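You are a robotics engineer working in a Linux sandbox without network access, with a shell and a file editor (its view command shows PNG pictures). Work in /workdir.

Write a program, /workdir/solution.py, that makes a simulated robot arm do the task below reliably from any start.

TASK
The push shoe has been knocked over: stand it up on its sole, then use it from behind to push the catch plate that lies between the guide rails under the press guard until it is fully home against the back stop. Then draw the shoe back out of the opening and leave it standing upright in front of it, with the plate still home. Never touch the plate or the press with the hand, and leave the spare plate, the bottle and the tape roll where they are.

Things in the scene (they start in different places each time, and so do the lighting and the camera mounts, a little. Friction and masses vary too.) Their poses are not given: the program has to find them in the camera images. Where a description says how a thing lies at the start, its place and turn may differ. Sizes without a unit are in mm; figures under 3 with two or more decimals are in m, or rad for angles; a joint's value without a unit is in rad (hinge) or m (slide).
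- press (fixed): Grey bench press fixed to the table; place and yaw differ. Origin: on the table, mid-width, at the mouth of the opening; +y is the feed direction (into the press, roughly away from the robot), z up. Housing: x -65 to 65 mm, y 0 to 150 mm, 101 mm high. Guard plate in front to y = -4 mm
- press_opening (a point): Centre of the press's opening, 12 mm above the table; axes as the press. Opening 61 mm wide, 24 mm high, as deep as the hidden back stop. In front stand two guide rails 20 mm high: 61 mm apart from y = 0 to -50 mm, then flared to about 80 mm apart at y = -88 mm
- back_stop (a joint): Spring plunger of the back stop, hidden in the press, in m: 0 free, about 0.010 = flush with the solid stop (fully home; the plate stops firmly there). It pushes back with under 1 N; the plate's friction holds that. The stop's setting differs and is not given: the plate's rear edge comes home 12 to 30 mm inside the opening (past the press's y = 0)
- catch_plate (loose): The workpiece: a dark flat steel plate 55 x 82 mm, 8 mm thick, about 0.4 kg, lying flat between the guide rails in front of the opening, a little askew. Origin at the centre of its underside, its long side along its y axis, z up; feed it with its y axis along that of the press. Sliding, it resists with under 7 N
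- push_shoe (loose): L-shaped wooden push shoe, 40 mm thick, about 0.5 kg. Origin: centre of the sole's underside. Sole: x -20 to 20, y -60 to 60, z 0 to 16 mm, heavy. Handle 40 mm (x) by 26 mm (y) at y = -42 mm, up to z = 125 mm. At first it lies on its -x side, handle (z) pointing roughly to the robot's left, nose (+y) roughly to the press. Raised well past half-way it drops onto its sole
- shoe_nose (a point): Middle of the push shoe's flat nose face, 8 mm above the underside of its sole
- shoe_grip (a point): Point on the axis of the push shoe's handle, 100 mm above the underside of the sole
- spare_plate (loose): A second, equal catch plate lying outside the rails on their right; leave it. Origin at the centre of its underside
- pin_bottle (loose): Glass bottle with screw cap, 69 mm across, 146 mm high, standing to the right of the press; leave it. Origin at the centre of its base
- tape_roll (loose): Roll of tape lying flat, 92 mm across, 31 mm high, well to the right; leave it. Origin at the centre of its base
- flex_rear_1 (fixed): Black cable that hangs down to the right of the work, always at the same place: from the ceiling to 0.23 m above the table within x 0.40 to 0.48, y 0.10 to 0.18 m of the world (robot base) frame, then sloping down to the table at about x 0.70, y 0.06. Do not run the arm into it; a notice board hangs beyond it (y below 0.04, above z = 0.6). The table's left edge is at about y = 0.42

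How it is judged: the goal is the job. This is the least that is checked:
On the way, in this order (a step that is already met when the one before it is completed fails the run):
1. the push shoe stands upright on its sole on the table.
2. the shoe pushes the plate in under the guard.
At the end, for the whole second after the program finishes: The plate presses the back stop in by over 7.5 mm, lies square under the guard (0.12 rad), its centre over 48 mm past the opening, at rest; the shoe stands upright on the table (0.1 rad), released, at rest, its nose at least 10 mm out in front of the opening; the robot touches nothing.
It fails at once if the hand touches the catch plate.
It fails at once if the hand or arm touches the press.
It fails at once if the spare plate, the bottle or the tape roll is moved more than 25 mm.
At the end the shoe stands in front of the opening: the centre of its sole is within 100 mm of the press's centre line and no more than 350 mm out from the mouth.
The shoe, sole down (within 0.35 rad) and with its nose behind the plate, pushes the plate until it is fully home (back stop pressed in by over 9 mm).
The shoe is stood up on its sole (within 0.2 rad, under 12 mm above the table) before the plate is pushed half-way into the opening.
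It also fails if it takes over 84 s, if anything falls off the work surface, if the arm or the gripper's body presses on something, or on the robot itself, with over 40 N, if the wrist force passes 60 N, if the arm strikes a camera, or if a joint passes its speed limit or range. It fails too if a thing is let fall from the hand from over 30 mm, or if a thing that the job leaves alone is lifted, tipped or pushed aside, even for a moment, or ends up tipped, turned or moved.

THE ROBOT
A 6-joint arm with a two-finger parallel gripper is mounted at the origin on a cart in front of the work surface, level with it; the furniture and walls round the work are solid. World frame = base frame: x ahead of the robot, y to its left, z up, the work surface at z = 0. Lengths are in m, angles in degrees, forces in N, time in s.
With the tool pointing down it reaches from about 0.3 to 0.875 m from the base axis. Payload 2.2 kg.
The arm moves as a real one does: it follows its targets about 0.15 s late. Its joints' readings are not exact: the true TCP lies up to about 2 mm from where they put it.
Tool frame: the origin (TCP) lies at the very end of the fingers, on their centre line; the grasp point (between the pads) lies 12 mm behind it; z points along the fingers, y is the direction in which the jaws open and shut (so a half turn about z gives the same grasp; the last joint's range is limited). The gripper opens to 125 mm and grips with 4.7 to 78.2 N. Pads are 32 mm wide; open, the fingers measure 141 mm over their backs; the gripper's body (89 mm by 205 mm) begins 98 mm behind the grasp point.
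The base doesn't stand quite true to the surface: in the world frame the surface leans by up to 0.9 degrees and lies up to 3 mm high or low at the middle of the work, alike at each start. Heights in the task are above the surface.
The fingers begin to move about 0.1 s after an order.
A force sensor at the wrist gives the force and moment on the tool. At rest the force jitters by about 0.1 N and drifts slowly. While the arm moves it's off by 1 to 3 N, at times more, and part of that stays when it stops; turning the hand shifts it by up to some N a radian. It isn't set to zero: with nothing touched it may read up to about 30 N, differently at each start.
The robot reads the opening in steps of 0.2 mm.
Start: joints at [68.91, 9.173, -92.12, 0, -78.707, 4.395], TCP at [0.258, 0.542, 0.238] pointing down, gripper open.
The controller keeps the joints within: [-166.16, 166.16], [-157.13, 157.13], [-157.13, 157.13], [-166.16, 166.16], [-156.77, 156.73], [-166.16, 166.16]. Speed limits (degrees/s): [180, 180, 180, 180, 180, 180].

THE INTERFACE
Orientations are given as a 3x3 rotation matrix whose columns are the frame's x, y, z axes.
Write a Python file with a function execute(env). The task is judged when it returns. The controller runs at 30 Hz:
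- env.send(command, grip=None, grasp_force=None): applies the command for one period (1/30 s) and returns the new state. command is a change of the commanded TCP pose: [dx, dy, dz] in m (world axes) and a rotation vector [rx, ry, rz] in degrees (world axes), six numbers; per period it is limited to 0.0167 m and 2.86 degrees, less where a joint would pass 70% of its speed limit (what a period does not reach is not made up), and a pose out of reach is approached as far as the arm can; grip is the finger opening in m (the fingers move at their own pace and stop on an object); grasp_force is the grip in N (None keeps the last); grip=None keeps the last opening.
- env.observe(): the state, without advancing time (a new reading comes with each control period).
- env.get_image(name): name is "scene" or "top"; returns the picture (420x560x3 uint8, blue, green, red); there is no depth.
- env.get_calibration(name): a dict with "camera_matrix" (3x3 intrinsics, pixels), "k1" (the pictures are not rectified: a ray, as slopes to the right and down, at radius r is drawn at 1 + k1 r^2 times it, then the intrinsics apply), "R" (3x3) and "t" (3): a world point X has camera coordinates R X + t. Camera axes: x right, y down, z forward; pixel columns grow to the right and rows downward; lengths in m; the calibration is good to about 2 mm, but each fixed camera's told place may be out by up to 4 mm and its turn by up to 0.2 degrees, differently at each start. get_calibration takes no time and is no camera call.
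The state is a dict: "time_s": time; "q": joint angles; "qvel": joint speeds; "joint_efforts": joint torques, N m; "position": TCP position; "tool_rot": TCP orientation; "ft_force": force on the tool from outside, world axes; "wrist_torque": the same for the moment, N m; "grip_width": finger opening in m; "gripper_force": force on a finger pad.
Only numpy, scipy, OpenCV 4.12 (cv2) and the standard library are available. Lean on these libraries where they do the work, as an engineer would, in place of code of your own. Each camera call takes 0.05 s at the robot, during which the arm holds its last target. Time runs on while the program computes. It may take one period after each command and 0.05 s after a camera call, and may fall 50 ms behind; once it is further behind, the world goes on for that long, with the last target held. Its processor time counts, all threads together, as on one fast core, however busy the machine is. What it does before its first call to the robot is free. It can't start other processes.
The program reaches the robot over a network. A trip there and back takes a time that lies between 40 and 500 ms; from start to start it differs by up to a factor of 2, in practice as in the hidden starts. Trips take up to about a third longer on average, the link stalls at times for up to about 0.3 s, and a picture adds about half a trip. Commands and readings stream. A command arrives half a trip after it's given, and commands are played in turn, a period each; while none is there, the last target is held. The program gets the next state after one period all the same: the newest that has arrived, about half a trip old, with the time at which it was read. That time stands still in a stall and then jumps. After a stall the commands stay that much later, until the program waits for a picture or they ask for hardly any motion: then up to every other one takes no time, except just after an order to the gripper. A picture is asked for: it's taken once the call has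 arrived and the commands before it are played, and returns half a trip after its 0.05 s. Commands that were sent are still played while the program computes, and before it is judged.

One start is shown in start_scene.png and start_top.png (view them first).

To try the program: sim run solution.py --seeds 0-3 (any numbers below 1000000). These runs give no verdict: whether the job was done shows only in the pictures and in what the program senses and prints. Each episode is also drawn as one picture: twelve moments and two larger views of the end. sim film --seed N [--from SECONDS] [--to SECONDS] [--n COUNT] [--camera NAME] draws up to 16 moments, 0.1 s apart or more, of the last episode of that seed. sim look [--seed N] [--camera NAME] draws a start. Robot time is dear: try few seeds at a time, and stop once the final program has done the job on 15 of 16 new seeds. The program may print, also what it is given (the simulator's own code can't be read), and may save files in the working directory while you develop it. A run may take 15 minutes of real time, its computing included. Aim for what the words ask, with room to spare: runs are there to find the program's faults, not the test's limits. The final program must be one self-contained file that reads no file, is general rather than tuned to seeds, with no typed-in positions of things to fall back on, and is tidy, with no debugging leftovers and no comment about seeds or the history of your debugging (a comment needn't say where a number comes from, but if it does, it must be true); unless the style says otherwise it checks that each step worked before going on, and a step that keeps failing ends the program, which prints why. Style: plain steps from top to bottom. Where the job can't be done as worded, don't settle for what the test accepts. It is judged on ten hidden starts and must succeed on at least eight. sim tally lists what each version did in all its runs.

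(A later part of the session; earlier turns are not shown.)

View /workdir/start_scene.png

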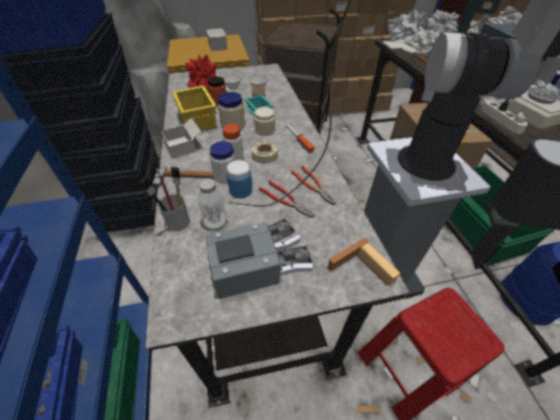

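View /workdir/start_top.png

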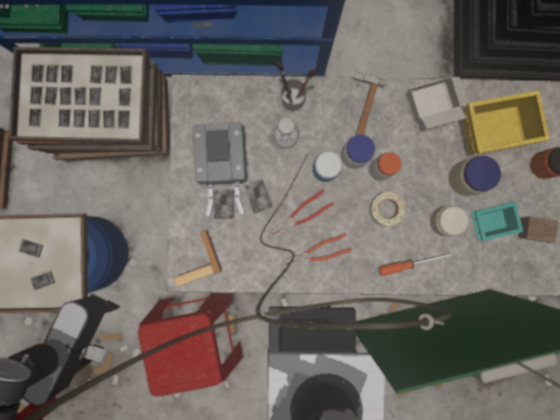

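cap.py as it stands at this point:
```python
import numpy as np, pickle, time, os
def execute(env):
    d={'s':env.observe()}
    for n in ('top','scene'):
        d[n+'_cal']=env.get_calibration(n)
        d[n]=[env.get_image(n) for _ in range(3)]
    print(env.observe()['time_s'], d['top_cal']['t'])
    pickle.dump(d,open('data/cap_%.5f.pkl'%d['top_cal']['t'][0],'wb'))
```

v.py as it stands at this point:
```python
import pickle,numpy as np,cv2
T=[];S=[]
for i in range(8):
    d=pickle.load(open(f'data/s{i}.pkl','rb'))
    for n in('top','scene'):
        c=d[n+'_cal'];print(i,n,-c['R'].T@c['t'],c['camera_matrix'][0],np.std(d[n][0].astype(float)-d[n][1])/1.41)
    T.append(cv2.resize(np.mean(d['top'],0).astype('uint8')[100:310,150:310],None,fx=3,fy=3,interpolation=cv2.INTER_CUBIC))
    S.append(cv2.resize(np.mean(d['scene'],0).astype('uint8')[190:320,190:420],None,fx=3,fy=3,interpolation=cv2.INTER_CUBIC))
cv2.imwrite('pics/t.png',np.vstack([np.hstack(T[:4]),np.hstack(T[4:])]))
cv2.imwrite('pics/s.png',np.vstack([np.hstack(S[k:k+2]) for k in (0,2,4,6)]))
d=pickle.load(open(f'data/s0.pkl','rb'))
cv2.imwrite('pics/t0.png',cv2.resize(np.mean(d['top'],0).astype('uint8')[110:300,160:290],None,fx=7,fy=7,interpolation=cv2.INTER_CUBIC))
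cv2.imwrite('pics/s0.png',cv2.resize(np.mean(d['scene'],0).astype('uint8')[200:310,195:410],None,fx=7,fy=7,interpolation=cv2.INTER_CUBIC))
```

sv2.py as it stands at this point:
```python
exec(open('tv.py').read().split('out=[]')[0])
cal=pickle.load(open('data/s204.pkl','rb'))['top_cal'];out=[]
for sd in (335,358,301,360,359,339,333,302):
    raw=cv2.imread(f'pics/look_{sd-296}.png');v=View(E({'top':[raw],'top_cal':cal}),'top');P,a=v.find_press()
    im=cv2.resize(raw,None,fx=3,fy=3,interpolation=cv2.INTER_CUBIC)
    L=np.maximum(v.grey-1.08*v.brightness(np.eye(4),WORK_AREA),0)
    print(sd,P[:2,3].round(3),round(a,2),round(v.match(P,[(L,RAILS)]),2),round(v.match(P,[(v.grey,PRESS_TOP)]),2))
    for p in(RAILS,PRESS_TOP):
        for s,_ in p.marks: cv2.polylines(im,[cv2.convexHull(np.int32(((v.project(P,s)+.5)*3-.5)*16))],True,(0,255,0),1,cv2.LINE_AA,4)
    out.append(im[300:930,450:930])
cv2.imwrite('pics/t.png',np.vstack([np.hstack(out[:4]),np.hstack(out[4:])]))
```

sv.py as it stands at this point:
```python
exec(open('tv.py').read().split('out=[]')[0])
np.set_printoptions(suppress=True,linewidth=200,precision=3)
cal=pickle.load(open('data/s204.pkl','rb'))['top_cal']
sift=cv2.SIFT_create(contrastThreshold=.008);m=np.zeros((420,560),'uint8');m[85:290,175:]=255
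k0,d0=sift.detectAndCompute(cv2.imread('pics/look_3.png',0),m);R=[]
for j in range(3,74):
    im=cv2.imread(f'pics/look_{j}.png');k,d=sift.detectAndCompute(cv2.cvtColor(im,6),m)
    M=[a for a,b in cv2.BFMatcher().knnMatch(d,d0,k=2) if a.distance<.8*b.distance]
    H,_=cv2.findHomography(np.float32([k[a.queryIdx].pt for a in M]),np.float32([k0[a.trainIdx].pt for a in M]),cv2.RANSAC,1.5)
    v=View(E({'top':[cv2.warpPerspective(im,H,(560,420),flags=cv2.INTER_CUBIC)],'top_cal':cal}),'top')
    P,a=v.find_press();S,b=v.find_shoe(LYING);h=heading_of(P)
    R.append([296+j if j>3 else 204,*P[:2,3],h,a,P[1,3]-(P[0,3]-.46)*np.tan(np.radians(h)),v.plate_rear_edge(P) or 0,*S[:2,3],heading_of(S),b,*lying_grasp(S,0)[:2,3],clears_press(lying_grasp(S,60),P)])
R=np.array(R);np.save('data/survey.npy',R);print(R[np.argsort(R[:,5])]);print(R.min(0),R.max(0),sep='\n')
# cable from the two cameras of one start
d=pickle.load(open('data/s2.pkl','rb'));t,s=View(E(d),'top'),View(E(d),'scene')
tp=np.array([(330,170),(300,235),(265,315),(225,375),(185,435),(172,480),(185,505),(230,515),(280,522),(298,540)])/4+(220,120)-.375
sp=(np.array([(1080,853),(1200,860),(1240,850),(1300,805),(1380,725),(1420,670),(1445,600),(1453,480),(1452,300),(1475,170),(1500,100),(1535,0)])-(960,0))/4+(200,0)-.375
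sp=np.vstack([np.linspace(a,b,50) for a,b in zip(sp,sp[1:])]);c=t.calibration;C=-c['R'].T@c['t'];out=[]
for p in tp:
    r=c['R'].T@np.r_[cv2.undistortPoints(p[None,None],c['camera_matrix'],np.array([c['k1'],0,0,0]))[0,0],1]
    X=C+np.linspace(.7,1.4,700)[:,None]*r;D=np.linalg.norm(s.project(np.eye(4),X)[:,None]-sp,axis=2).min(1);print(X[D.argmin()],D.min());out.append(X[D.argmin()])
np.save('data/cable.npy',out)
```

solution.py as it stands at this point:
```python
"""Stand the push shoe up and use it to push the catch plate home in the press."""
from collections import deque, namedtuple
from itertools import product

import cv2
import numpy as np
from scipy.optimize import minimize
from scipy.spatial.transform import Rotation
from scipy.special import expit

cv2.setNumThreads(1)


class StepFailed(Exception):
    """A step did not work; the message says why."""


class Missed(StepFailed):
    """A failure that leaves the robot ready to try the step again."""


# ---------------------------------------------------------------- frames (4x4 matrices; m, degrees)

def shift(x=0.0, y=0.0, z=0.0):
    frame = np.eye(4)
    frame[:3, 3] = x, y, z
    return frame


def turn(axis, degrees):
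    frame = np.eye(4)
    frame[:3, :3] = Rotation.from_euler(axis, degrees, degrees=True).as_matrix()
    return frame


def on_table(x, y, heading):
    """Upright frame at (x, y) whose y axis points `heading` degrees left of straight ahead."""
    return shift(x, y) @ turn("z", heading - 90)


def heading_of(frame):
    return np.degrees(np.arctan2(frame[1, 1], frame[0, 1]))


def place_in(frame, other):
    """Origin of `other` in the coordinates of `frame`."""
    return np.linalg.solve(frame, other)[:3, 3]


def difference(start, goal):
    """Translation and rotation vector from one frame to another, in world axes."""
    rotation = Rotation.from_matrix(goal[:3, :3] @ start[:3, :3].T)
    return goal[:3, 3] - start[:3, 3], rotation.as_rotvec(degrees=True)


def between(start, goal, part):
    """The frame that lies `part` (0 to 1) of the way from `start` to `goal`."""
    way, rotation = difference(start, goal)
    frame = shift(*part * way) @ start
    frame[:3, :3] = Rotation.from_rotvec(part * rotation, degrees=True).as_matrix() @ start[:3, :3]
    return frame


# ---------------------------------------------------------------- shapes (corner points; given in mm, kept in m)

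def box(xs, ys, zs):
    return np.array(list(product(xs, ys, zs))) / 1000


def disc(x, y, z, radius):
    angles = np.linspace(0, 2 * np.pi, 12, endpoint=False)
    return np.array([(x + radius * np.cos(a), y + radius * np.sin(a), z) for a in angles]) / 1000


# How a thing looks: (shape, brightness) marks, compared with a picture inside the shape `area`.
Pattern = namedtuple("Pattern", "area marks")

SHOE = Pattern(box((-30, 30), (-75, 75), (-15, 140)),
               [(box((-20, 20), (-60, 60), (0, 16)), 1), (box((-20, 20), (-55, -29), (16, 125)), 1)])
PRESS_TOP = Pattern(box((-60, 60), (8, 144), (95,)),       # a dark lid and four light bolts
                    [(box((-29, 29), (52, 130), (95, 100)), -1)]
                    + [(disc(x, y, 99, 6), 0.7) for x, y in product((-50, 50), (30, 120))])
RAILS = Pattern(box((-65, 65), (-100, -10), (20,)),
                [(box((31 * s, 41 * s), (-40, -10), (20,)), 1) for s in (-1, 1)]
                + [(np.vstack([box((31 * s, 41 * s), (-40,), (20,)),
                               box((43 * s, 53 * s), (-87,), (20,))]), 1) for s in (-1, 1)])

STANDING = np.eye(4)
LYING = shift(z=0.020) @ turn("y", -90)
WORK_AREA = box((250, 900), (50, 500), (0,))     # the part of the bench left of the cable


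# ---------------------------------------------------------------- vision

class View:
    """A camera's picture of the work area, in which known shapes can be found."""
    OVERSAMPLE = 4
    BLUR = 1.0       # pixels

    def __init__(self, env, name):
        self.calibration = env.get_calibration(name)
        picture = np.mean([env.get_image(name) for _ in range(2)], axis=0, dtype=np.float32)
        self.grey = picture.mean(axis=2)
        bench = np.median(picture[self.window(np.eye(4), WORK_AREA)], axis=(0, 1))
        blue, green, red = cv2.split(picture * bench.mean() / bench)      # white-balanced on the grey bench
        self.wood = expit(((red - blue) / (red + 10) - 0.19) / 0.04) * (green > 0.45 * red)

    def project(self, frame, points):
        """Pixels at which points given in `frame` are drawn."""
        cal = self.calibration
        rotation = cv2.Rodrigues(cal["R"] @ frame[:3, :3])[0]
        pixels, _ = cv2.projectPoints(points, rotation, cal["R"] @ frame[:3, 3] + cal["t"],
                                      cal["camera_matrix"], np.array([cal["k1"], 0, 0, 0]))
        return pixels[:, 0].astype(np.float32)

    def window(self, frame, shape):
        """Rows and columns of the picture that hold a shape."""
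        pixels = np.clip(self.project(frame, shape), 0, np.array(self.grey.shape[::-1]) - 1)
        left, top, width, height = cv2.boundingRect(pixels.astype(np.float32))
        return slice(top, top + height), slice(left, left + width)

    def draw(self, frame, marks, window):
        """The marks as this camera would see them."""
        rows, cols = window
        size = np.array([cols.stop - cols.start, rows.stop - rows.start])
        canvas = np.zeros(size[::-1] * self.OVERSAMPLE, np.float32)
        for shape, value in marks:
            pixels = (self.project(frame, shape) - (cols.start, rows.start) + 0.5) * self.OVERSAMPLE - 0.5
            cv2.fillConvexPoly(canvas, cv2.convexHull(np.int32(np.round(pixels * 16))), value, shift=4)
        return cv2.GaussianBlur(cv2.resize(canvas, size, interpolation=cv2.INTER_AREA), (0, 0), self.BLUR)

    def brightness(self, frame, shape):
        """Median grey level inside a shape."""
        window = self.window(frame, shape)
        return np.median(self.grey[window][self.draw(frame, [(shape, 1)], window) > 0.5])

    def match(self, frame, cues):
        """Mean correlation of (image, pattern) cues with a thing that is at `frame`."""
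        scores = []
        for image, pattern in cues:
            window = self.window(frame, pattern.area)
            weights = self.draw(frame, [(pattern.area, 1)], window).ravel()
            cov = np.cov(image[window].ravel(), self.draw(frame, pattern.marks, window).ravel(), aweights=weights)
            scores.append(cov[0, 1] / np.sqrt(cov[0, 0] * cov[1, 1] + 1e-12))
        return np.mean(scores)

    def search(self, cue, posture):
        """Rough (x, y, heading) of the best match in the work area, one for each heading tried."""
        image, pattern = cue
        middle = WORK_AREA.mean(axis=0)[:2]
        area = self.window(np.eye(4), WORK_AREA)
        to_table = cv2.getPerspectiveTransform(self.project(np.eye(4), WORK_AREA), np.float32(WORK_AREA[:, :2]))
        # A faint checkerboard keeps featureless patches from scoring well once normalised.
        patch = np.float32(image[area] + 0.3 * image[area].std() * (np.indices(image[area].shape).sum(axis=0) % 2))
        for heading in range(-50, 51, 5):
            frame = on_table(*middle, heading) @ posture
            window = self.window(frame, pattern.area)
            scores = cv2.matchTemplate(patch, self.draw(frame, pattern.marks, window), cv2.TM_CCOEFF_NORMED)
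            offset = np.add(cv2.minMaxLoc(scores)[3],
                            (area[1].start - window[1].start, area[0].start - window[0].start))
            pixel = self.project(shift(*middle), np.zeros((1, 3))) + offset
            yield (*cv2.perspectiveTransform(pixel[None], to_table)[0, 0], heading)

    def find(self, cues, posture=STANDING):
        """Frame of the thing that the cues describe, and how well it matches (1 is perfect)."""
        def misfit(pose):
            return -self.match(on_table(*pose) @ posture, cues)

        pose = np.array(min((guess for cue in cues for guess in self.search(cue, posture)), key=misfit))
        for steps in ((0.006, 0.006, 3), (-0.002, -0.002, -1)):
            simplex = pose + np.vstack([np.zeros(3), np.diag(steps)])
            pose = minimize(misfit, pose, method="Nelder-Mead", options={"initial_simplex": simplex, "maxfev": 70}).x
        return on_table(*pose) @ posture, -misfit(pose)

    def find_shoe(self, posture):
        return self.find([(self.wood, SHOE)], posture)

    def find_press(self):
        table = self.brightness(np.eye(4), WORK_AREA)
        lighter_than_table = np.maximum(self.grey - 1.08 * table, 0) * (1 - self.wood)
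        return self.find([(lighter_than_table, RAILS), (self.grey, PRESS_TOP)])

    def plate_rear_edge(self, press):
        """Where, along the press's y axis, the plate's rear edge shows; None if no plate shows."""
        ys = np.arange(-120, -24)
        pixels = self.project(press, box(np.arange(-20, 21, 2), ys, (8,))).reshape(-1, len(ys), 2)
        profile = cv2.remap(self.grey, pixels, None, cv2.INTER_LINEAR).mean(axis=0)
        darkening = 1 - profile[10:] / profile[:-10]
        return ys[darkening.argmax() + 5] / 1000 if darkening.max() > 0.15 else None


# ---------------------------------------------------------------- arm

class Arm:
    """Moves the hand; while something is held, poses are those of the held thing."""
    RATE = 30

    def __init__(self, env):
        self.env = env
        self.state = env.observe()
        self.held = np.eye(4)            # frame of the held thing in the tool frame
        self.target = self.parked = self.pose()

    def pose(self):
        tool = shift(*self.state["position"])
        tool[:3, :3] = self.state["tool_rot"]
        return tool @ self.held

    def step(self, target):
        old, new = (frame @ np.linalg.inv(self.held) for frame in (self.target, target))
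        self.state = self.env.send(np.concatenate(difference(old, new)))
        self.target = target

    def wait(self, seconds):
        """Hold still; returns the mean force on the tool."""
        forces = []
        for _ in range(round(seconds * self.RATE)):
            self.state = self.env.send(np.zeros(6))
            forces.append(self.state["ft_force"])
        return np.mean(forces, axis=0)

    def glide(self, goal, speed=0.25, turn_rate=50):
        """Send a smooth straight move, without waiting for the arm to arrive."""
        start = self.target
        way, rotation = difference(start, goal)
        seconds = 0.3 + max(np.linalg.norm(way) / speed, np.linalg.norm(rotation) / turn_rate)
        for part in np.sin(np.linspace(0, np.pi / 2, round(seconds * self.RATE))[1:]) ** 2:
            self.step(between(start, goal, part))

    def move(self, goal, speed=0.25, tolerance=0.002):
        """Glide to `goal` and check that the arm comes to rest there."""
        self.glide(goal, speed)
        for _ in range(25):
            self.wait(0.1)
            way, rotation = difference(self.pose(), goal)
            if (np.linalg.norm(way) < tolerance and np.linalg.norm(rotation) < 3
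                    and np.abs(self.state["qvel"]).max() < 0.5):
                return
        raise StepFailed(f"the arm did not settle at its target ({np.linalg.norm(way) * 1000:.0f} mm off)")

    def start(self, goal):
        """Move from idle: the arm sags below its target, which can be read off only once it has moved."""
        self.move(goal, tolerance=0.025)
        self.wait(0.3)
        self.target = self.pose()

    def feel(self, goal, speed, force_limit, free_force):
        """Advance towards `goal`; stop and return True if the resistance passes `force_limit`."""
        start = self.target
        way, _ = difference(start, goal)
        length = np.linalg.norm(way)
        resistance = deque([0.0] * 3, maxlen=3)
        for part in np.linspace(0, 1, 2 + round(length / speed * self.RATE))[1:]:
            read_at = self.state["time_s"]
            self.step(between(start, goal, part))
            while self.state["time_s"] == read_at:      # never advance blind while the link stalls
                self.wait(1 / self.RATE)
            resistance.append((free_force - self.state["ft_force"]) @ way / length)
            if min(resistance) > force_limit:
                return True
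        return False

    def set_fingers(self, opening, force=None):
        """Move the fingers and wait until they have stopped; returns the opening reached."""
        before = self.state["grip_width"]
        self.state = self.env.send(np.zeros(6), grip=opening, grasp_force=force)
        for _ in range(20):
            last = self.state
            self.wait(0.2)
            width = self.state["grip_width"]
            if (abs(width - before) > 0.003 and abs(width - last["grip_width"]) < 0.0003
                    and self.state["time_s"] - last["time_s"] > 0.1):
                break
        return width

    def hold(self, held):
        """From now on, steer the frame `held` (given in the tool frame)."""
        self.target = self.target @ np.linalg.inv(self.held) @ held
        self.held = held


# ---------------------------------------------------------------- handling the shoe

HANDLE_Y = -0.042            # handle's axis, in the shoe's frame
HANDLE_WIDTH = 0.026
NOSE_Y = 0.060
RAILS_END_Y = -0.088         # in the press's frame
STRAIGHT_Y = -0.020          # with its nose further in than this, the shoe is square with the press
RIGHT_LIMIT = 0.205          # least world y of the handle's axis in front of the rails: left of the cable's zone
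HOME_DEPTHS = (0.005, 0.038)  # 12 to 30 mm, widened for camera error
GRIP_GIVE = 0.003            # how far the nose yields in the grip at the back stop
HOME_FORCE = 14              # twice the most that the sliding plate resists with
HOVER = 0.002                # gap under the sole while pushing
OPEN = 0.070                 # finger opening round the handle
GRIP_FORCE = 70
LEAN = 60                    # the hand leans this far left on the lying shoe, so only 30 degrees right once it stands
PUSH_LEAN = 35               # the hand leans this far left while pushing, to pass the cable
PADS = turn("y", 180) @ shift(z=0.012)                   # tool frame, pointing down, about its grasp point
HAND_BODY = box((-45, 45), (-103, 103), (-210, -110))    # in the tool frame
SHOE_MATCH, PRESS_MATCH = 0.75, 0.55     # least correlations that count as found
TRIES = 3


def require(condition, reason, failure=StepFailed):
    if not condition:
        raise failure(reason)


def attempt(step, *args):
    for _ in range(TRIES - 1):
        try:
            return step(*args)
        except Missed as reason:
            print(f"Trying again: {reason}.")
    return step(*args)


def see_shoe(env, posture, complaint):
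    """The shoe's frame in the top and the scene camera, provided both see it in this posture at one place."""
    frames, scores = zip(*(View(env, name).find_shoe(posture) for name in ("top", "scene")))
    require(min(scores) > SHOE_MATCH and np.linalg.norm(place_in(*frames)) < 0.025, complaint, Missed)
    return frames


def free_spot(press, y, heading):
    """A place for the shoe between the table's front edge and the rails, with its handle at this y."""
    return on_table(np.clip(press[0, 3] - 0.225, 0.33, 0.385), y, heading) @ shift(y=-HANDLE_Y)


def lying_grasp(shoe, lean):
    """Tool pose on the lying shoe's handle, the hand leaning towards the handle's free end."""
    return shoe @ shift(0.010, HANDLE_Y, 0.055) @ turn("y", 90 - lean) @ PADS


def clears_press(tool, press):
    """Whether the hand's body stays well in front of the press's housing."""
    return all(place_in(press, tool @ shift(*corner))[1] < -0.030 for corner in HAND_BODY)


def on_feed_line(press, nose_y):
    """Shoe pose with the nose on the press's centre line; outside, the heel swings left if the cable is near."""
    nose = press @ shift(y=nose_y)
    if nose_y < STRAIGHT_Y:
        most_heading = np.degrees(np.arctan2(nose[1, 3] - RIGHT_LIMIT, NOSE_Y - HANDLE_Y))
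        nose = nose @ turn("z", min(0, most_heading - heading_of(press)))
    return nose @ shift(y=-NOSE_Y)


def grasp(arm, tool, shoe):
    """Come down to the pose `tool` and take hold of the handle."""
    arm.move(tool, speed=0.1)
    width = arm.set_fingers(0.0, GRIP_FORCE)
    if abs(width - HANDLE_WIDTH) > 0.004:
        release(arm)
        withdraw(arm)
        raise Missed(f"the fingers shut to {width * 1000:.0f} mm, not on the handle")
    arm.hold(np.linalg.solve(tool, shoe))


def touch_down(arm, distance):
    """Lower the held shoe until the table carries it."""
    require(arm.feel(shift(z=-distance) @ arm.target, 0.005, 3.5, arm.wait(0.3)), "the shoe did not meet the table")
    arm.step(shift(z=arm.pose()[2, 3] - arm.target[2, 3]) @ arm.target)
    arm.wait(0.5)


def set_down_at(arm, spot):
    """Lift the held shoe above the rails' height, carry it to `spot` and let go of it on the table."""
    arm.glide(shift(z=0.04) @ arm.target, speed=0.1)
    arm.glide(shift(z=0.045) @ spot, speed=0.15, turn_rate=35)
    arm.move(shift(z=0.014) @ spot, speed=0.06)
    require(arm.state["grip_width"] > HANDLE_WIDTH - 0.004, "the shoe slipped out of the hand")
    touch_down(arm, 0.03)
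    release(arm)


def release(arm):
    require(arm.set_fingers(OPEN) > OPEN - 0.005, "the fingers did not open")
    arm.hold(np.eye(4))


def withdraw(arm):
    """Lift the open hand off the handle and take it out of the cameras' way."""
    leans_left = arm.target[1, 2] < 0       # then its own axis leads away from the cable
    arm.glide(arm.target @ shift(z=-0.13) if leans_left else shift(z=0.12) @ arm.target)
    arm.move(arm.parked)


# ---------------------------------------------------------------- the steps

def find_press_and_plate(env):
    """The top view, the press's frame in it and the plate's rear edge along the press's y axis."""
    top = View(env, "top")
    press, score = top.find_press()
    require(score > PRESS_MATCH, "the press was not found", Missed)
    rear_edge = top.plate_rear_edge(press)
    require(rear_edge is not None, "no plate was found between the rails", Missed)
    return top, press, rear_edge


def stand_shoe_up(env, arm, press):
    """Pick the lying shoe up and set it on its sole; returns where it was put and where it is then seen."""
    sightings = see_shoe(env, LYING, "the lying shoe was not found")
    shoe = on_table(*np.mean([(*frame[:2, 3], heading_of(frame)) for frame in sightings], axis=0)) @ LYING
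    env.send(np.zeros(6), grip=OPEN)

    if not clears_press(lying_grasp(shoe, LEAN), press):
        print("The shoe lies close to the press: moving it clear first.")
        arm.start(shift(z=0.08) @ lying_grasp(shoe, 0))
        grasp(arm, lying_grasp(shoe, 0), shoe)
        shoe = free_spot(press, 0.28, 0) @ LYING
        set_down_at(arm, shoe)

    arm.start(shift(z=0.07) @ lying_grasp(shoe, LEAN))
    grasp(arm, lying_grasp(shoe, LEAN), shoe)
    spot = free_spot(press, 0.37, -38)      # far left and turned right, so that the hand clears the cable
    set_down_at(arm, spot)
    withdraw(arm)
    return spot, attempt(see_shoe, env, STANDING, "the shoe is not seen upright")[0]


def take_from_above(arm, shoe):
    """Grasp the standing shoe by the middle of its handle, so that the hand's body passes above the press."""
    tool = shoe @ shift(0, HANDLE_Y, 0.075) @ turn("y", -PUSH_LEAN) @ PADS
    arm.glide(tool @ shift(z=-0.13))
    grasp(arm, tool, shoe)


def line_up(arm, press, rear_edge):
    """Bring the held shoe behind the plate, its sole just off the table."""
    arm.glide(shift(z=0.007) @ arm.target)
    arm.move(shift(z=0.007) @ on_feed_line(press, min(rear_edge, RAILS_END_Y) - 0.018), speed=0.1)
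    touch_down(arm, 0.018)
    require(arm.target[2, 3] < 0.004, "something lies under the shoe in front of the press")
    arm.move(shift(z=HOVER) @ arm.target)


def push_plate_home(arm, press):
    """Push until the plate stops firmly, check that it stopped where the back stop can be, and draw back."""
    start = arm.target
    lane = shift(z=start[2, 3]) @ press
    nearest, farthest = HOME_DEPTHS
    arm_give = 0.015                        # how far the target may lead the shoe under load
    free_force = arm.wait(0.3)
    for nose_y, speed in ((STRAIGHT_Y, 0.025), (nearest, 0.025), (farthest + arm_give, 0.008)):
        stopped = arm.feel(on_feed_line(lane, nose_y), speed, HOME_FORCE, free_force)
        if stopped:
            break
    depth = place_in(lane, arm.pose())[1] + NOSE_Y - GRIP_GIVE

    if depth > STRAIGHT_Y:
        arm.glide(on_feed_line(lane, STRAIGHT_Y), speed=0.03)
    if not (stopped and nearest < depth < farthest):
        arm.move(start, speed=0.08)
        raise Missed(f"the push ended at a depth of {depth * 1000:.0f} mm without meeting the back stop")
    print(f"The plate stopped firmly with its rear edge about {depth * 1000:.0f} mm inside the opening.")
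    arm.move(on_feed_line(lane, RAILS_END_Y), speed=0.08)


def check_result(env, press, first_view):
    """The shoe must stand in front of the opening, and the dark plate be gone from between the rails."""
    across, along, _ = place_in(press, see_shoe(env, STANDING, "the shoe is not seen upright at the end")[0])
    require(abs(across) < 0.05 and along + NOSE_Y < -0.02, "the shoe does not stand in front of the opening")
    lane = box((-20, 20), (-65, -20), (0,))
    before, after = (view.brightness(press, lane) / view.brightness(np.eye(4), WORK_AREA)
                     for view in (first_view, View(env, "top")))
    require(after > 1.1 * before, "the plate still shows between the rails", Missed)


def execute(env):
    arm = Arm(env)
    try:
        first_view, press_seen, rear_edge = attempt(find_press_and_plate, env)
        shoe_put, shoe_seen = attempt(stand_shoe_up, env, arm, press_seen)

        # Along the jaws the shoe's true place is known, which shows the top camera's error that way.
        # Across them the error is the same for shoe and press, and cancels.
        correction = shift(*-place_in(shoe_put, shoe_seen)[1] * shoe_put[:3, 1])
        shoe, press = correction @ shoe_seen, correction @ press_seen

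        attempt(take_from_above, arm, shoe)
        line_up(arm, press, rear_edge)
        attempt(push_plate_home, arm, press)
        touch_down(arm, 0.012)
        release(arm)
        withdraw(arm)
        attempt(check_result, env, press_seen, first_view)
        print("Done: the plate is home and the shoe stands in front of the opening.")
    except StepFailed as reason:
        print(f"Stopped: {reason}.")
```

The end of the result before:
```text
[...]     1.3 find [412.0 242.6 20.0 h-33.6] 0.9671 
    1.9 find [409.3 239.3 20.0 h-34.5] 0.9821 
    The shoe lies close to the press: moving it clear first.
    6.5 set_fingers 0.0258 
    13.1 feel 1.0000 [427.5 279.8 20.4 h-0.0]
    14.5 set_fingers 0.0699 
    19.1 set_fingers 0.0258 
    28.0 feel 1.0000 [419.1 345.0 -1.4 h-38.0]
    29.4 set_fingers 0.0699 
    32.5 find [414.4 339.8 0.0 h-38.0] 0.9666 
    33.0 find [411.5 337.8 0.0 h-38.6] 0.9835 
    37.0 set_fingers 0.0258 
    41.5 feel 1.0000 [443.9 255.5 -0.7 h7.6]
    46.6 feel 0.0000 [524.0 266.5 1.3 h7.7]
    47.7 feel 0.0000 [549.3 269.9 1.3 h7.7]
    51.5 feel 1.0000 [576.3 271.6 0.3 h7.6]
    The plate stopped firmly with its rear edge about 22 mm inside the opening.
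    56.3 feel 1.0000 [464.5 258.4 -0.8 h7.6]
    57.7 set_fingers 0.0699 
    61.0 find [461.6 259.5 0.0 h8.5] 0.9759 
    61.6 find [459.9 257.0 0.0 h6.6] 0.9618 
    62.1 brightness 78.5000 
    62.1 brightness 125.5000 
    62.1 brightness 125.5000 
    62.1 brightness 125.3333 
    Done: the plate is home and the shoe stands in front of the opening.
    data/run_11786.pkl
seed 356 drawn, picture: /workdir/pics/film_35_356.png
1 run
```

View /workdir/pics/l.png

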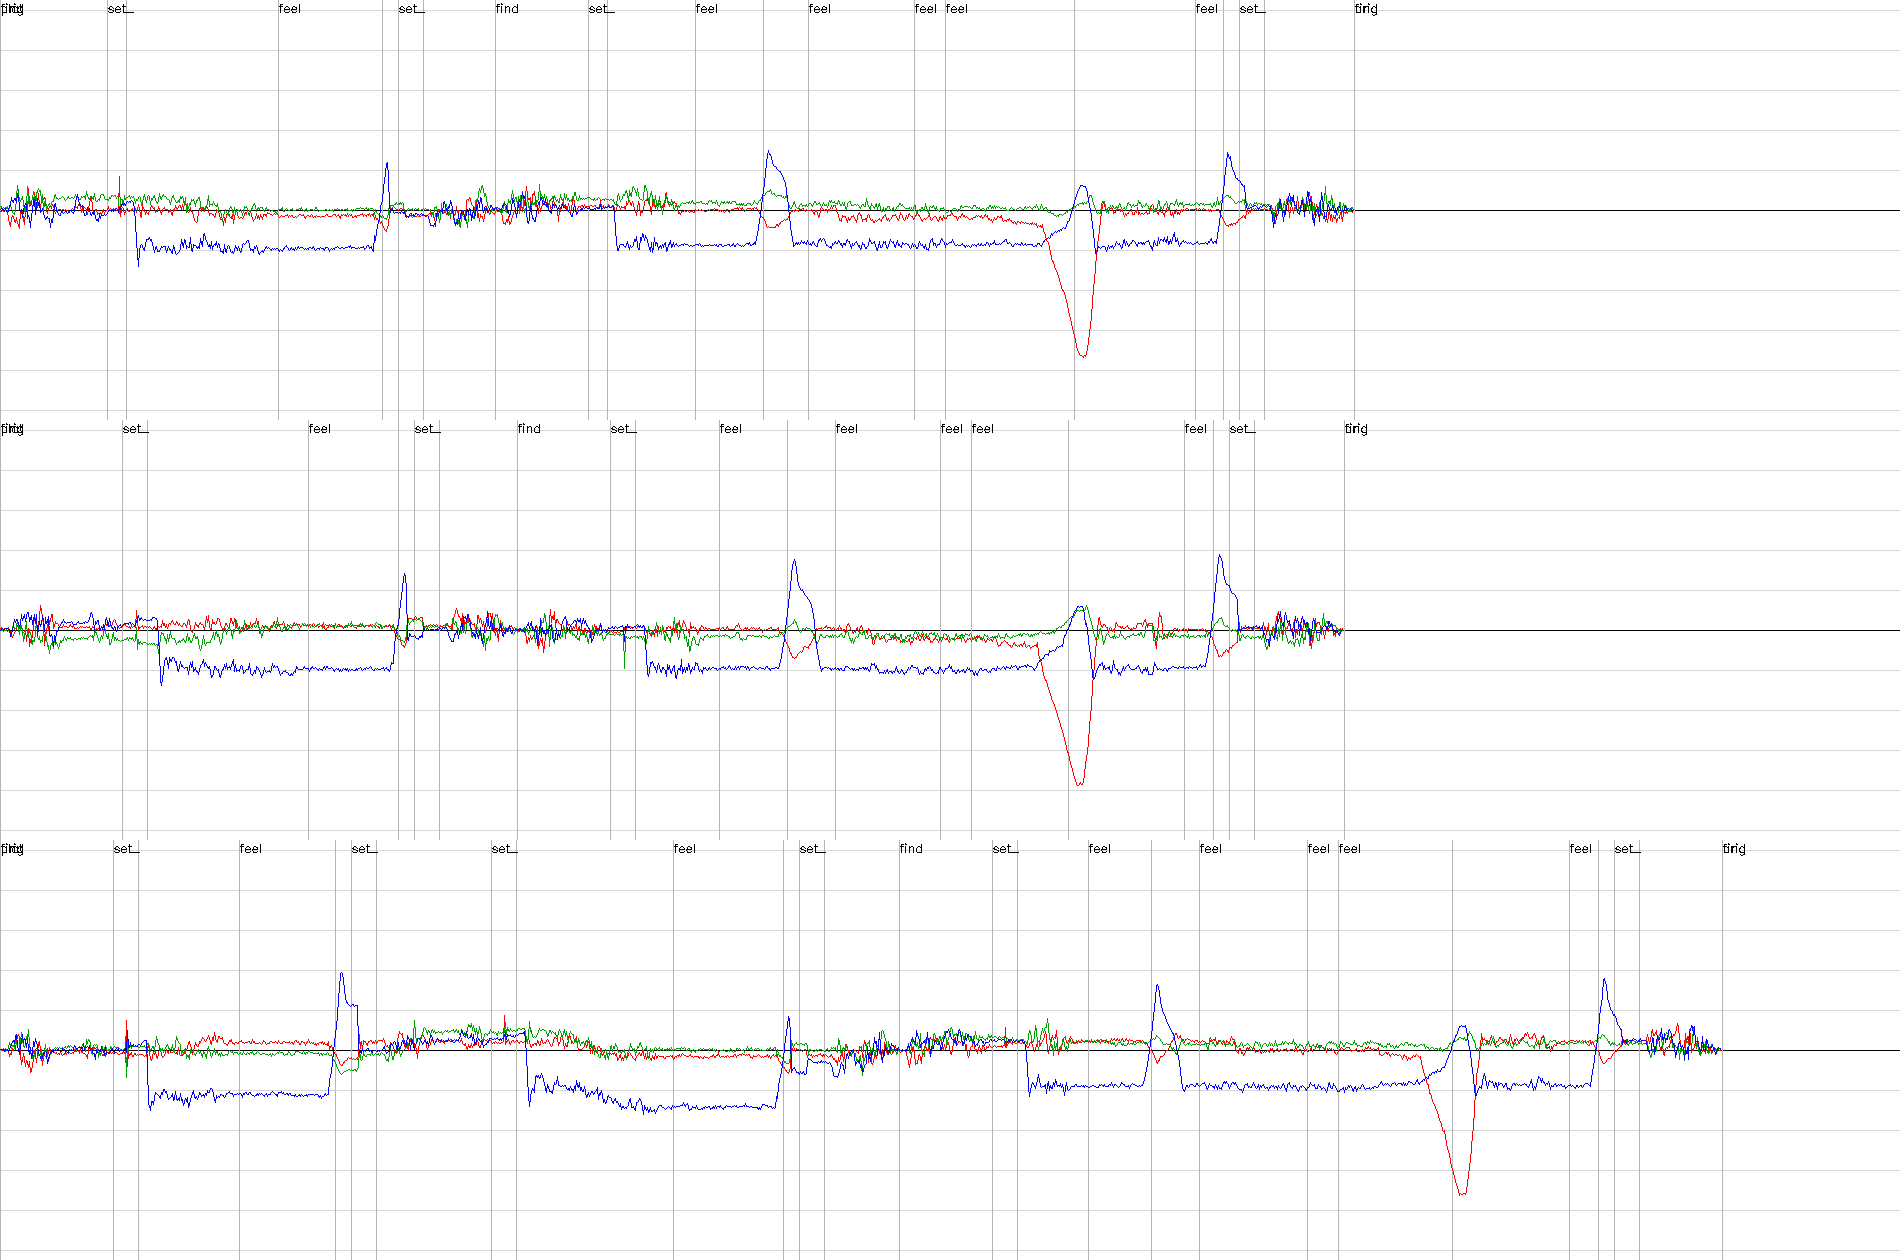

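```bash
cd /workdir; sim run solution.py --seeds 500-507 | grep -v printed:
```

```text
seed 500: ran (62.58 s, 0.39 s of it while the program computed)
  peaks (forces smoothed over 0.04 s; joint_speed as a share of its limit): {'wrist_N': 18.63, 'joint_speed': 0.33}
    The shoe lies close to the press: moving it clear first.
    The plate stopped firmly with its rear edge about 25 mm inside the opening.
    Done: the plate is home and the shoe stands in front of the opening.
seed 501: ran (3.13 s, 0.52 s of it while the program computed)
  peaks (forces smoothed over 0.04 s; joint_speed as a share of its limit): {'wrist_N': 0.78, 'joint_speed': 0.0}
    Trying again: the press was not found.
    Trying again: the press was not found.
    Stopped: the press was not found.
seed 502: ran (52.17 s, 0.38 s of it while the program computed)
  peaks (forces smoothed over 0.04 s; joint_speed as a share of its limit): {'wrist_N': 18.98, 'joint_speed': 0.33}
    The plate stopped firmly with its rear edge about 24 mm inside the opening.
    Done: the plate is home and the shoe stands in front of the opening.
seed 503: ran (50.04 s, 0.44 s of it while the program computed)
  peaks (forces smoothed over 0.04 s; joint_speed as a share of its limit): {'wrist_N': 19.56, 'joint_speed': 0.34}
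    The plate stopped firmly with its rear edge about 15 mm inside the opening.
    Done: the plate is home and the shoe stands in front of the opening.
seed 504: ran (50.83 s, 0.35 s of it while the program computed)
  peaks (forces smoothed over 0.04 s; joint_speed as a share of its limit): {'wrist_N': 19.77, 'joint_speed': 0.33}
    The plate stopped firmly with its rear edge about 28 mm inside the opening.
    Done: the plate is home and the shoe stands in front of the opening.
seed 505: ran (60.68 s, 0.4 s of it while the program computed)
  peaks (forces smoothed over 0.04 s; joint_speed as a share of its limit): {'wrist_N': 18.42, 'joint_speed': 0.33}
    The shoe lies close to the press: moving it clear first.
    The plate stopped firmly with its rear edge about 19 mm inside the opening.
    Done: the plate is home and the shoe stands in front of the opening.
seed 506: ran (52.0 s, 0.4 s of it while the program computed)
  peaks (forces smoothed over 0.04 s; joint_speed as a share of its limit): {'wrist_N': 20.07, 'joint_speed': 0.33}
    The plate stopped firmly with its rear edge about 28 mm inside the opening.
    Done: the plate is home and the shoe stands in front of the opening.
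seed 507: ran (59.44 s, 0.45 s of it while the program computed)
  peaks (forces smoothed over 0.04 s; joint_speed as a share of its limit): {'wrist_N': 19.69, 'joint_speed': 0.34}
    The shoe lies close to the press: moving it clear first.
    The plate stopped firmly with its rear edge about 15 mm inside the opening.
    Done: the plate is home and the shoe stands in front of the opening.
seed 500 drawn, picture: /workdir/pics/film_43_500.png
seed 502 drawn, picture: /workdir/pics/film_43_502.png
seed 503 drawn, picture: /workdir/pics/film_43_503.png
seed 504 drawn, picture: /workdir/pics/film_43_504.png
seed 505 drawn, picture: /workdir/pics/film_43_505.png
seed 506 drawn, picture: /workdir/pics/film_43_506.png
seed 507 drawn, picture: /workdir/pics/film_43_507.png
8 run
```

```bash
cd /workdir; sim run cap.py --seeds 501 >/dev/null; mv data/cap_*.pkl data/s501.pkl; python3 - <<'E'
exec(open('tv.py').read().split('out=[]')[0])
d=pickle.load(open('data/s501.pkl','rb'))
for n in('top','scene'):
    v=View(E(d),n);P,a=v.find_press();print(P[:2,3],heading_of(P),a,v.match(P,[(v.grey,PRESS_TOP)]),v.plate_rear_edge(P))
cv2.imwrite('pics/t.png',cv2.resize(np.hstack([d['top'][0][80:310,130:330],d['scene'][0][130:360,150:420]]),None,fx=4,fy=4,interpolation=cv2.INTER_CUBIC))
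E
```

View /workdir/pics/t.png

```text
[0.44894466 0.33701595] -9.939995200615682 0.4780371660528061 0.6941830358244687 None
[0.65015    0.29015885] 47.023139486170706 0.48698739924405504 0.6221613496034444 None
```

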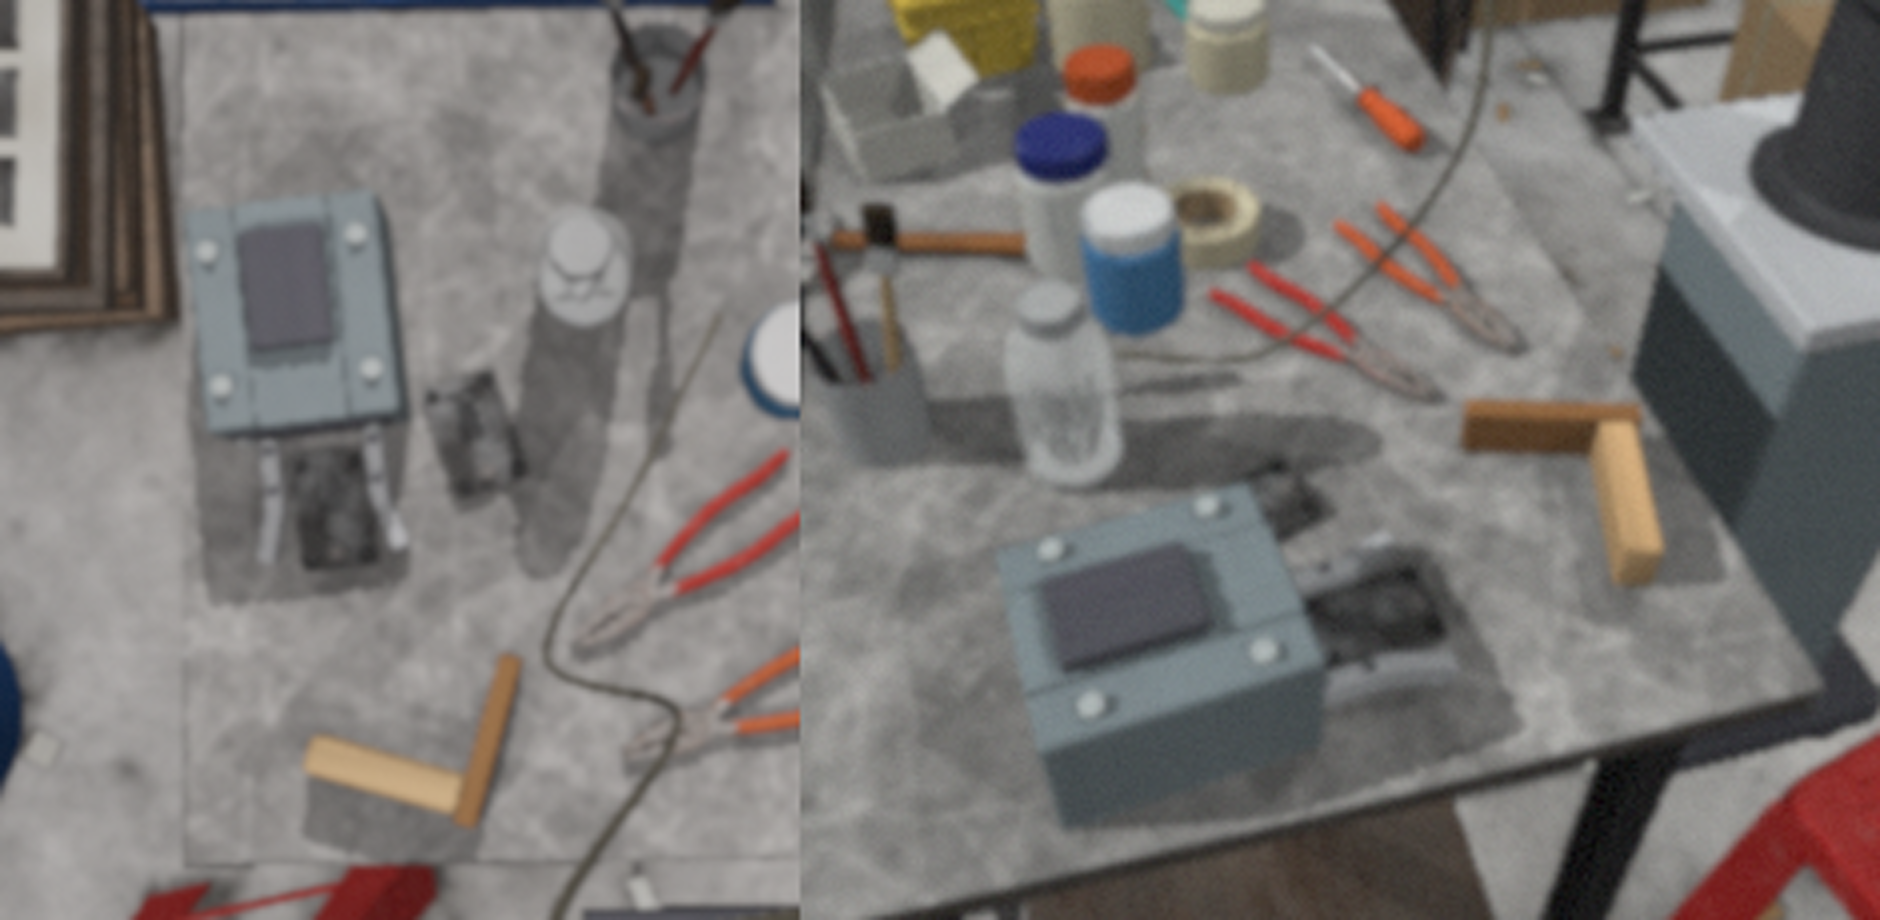

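```bash
cd /workdir; cp solution.py prev.py; for i in $(seq 370 449); do sim look --seed $i --camera top; done | tail -1
python3 - <<'E'
s=open('solution.py').read()
def sec(a,b,t):
    global s
    s=s[:s.index(a)]+t+s[s.index(b):]
sec("    def search(","    def find(",'''    def search(self, cues, posture):
        """Rough (x, y, heading) of the best match in the work area, one for each heading tried."""
        middle = WORK_AREA.mean(axis=0)[:2]
        area = self.window(np.eye(4), WORK_AREA)
        to_table = cv2.getPerspectiveTransform(self.project(np.eye(4), WORK_AREA), np.float32(WORK_AREA[:, :2]))
        # A faint checkerboard keeps featureless patches from scoring well once normalised.
        checks = 0.3 * (np.indices(self.grey[area].shape).sum(axis=0) % 2)
        for heading in range(-50, 51, 5):
            frame = on_table(*middle, heading) @ posture
            window = self.window(frame, np.vstack([pattern.area for _, pattern in cues]))
            scores = sum(cv2.matchTemplate(np.float32(image[area] + checks * image[area].std()),
                                           self.draw(frame, pattern.marks, window), cv2.TM_CCOEFF_NORMED,
                                           mask=self.draw(frame, [(pattern.area, 1)], window).round())
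                         for image, pattern in cues)
            offset = np.add(cv2.minMaxLoc(scores)[3],
                            (area[1].start - window[1].start, area[0].start - window[0].start))
            pixel = self.project(shift(*middle), np.zeros((1, 3))) + offset
            yield (*cv2.perspectiveTransform(pixel[None], to_table)[0, 0], heading)

''')
s=s.replace("min((guess for cue in cues for guess in self.search(cue, posture)), key=misfit)","min(self.search(cues, posture), key=misfit)")
s=s.replace("        return self.find([(lighter_than_table, RAILS), (self.grey, PRESS_TOP)])\n",'''        # Rails in a shadow are no lighter than the table, but still show as narrow ridges.
        ridges = cv2.morphologyEx(self.grey, cv2.MORPH_TOPHAT, np.ones((7, 7), np.uint8))
        return self.find([(lighter_than_table, RAILS), (ridges, RAILS), (self.grey, PRESS_TOP)])
''')
open('solution.py','w').write(s)
E
cat > sv3.py <<'E'
exec(open('tv.py').read().split('out=[]')[0])
import prev,glob
from multiprocessing import Pool
np.set_printoptions(suppress=True,linewidth=200,precision=2)
cal=pickle.load(open('data/s204.pkl','rb'))['top_cal']
D=[pickle.load(open(f'data/s{i}.pkl','rb')) for i in [501,*range(8)]]+[{'top':[cv2.imread(f'pics/look_{j}.png')],'top_cal':cal} for j in range(3,154)]
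def f(i):
    t=time.process_time();v=View(E(D[i]),'top');P,a=v.find_press();S,b=v.find_shoe(LYING);t=time.process_time()-t;Q,c=prev.View(E(D[i]),'top').find_press()
    im=cv2.resize(D[i]['top'][0],None,fx=3,fy=3,interpolation=cv2.INTER_CUBIC)
    for p in(RAILS,PRESS_TOP):
        for s,_ in p.marks: cv2.polylines(im,[cv2.convexHull(np.int32(((v.project(P,s)+.5)*3-.5)*16))],True,(0,255,0),1,cv2.LINE_AA,4)
    return [i,a,c,v.match(P,[(v.grey,PRESS_TOP)]),*place_in(P,Q)[:2]*1e3,heading_of(P)-heading_of(Q),(v.plate_rear_edge(P) or 0)*1e3,b,t,*P[:2,3],heading_of(P),heading_of(S)],im[300:930,450:930]
o=Pool(4).map(f,range(len(D)));R=np.array([x[0] for x in o]);k=np.argsort(R[:,1])
print(R[k[:10]]);print();print(R[abs(R[:,4:7]).max(1)>1.5]);print(R.min(0),R.max(0),sep='\n')
out=[o[i][1] for i in k[:8]];cv2.imwrite('pics/t.png',np.vstack([np.hstack(out[:4]),np.hstack(out[4:])]))
E
python3 sv3.py
```

View /workdir/pics/t.png

```text
picture: /workdir/pics/look_153.png
[[ 140.      0.55    0.54    0.96   -7.97    0.74    4.8   -95.      0.9     0.78    0.61    0.32    8.31    4.69]
 [   0.      0.66    0.48    0.9   -12.64 -163.1    15.89 -111.      0.98    0.71    0.61    0.34    5.95  -16.13]
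 [  12.      0.66    0.82    0.96   -0.26    1.52    0.02  -83.      0.94    0.72    0.68    0.2     4.43  -13.2 ]
 [  45.      0.68    0.67    0.89   -0.46   -0.88    0.33 -101.      0.97    0.75    0.63    0.28    1.26   21.79]
 [  70.      0.69    0.77    0.95   -0.15    0.28   -0.07  -94.      0.96    0.73    0.61    0.29    5.46   12.51]
 [  28.      0.7     0.81    0.96    0.51   -0.74   -0.09  -94.      0.94    0.72    0.63    0.33   -1.64  -24.55]
 [ 124.      0.71    0.84    0.94   -0.03    0.23    0.    -92.      0.94    0.74    0.59    0.28    4.93   -8.96]
 [ 113.      0.71    0.85    0.95    0.06   -1.05   -0.24  -97.      0.9     0.75    0.63    0.23    9.15   -1.13]
 [  49.      0.72    0.81    0.94    0.06    1.07   -0.16  -91.      0.95    0.76    0.58    0.33    8.81  -11.98]
 [  98.      0.72    0.66    0.92   -0.21   -0.22    0.11  -93.      0.96    0.75    0.64    0.24    0.94   20.73]]

[[   0.      0.66    0.48    0.9   -12.64 -163.1    15.89 -111.      0.98    0.71    0.61    0.34    5.95  -16.13]
 [  12.      0.66    0.82    0.96   -0.26    1.52    0.02  -83.      0.94    0.72    0.68    0.2     4.43  -13.2 ]
 [  75.      0.76    0.85    0.95    0.04    1.56   -0.03  -86.      0.95    0.77    0.63    0.32    1.49   -0.89]
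 [  83.      0.81    0.86    0.91    0.38    1.93    0.62  -93.      0.97    0.74    0.61    0.36   -0.6    16.98]
 [ 103.      0.73    0.83    0.95    0.18    1.62    0.37  -93.      0.96    0.75    0.63    0.29   -0.31  -28.51]
 [ 140.      0.55    0.54    0.96   -7.97    0.74    4.8   -95.      0.9     0.78    0.61    0.32    8.31    4.69]]
[   0.      0.55    0.48    0.72  -12.64 -163.1    -0.38 -111.      0.9     0.7     0.54    0.19   -3.49  -38.6 ]
[159.     0.92   0.94   0.98   0.79   1.93  15.89 -83.     0.98   0.78   0.68   0.37  12.77  35.71]
```

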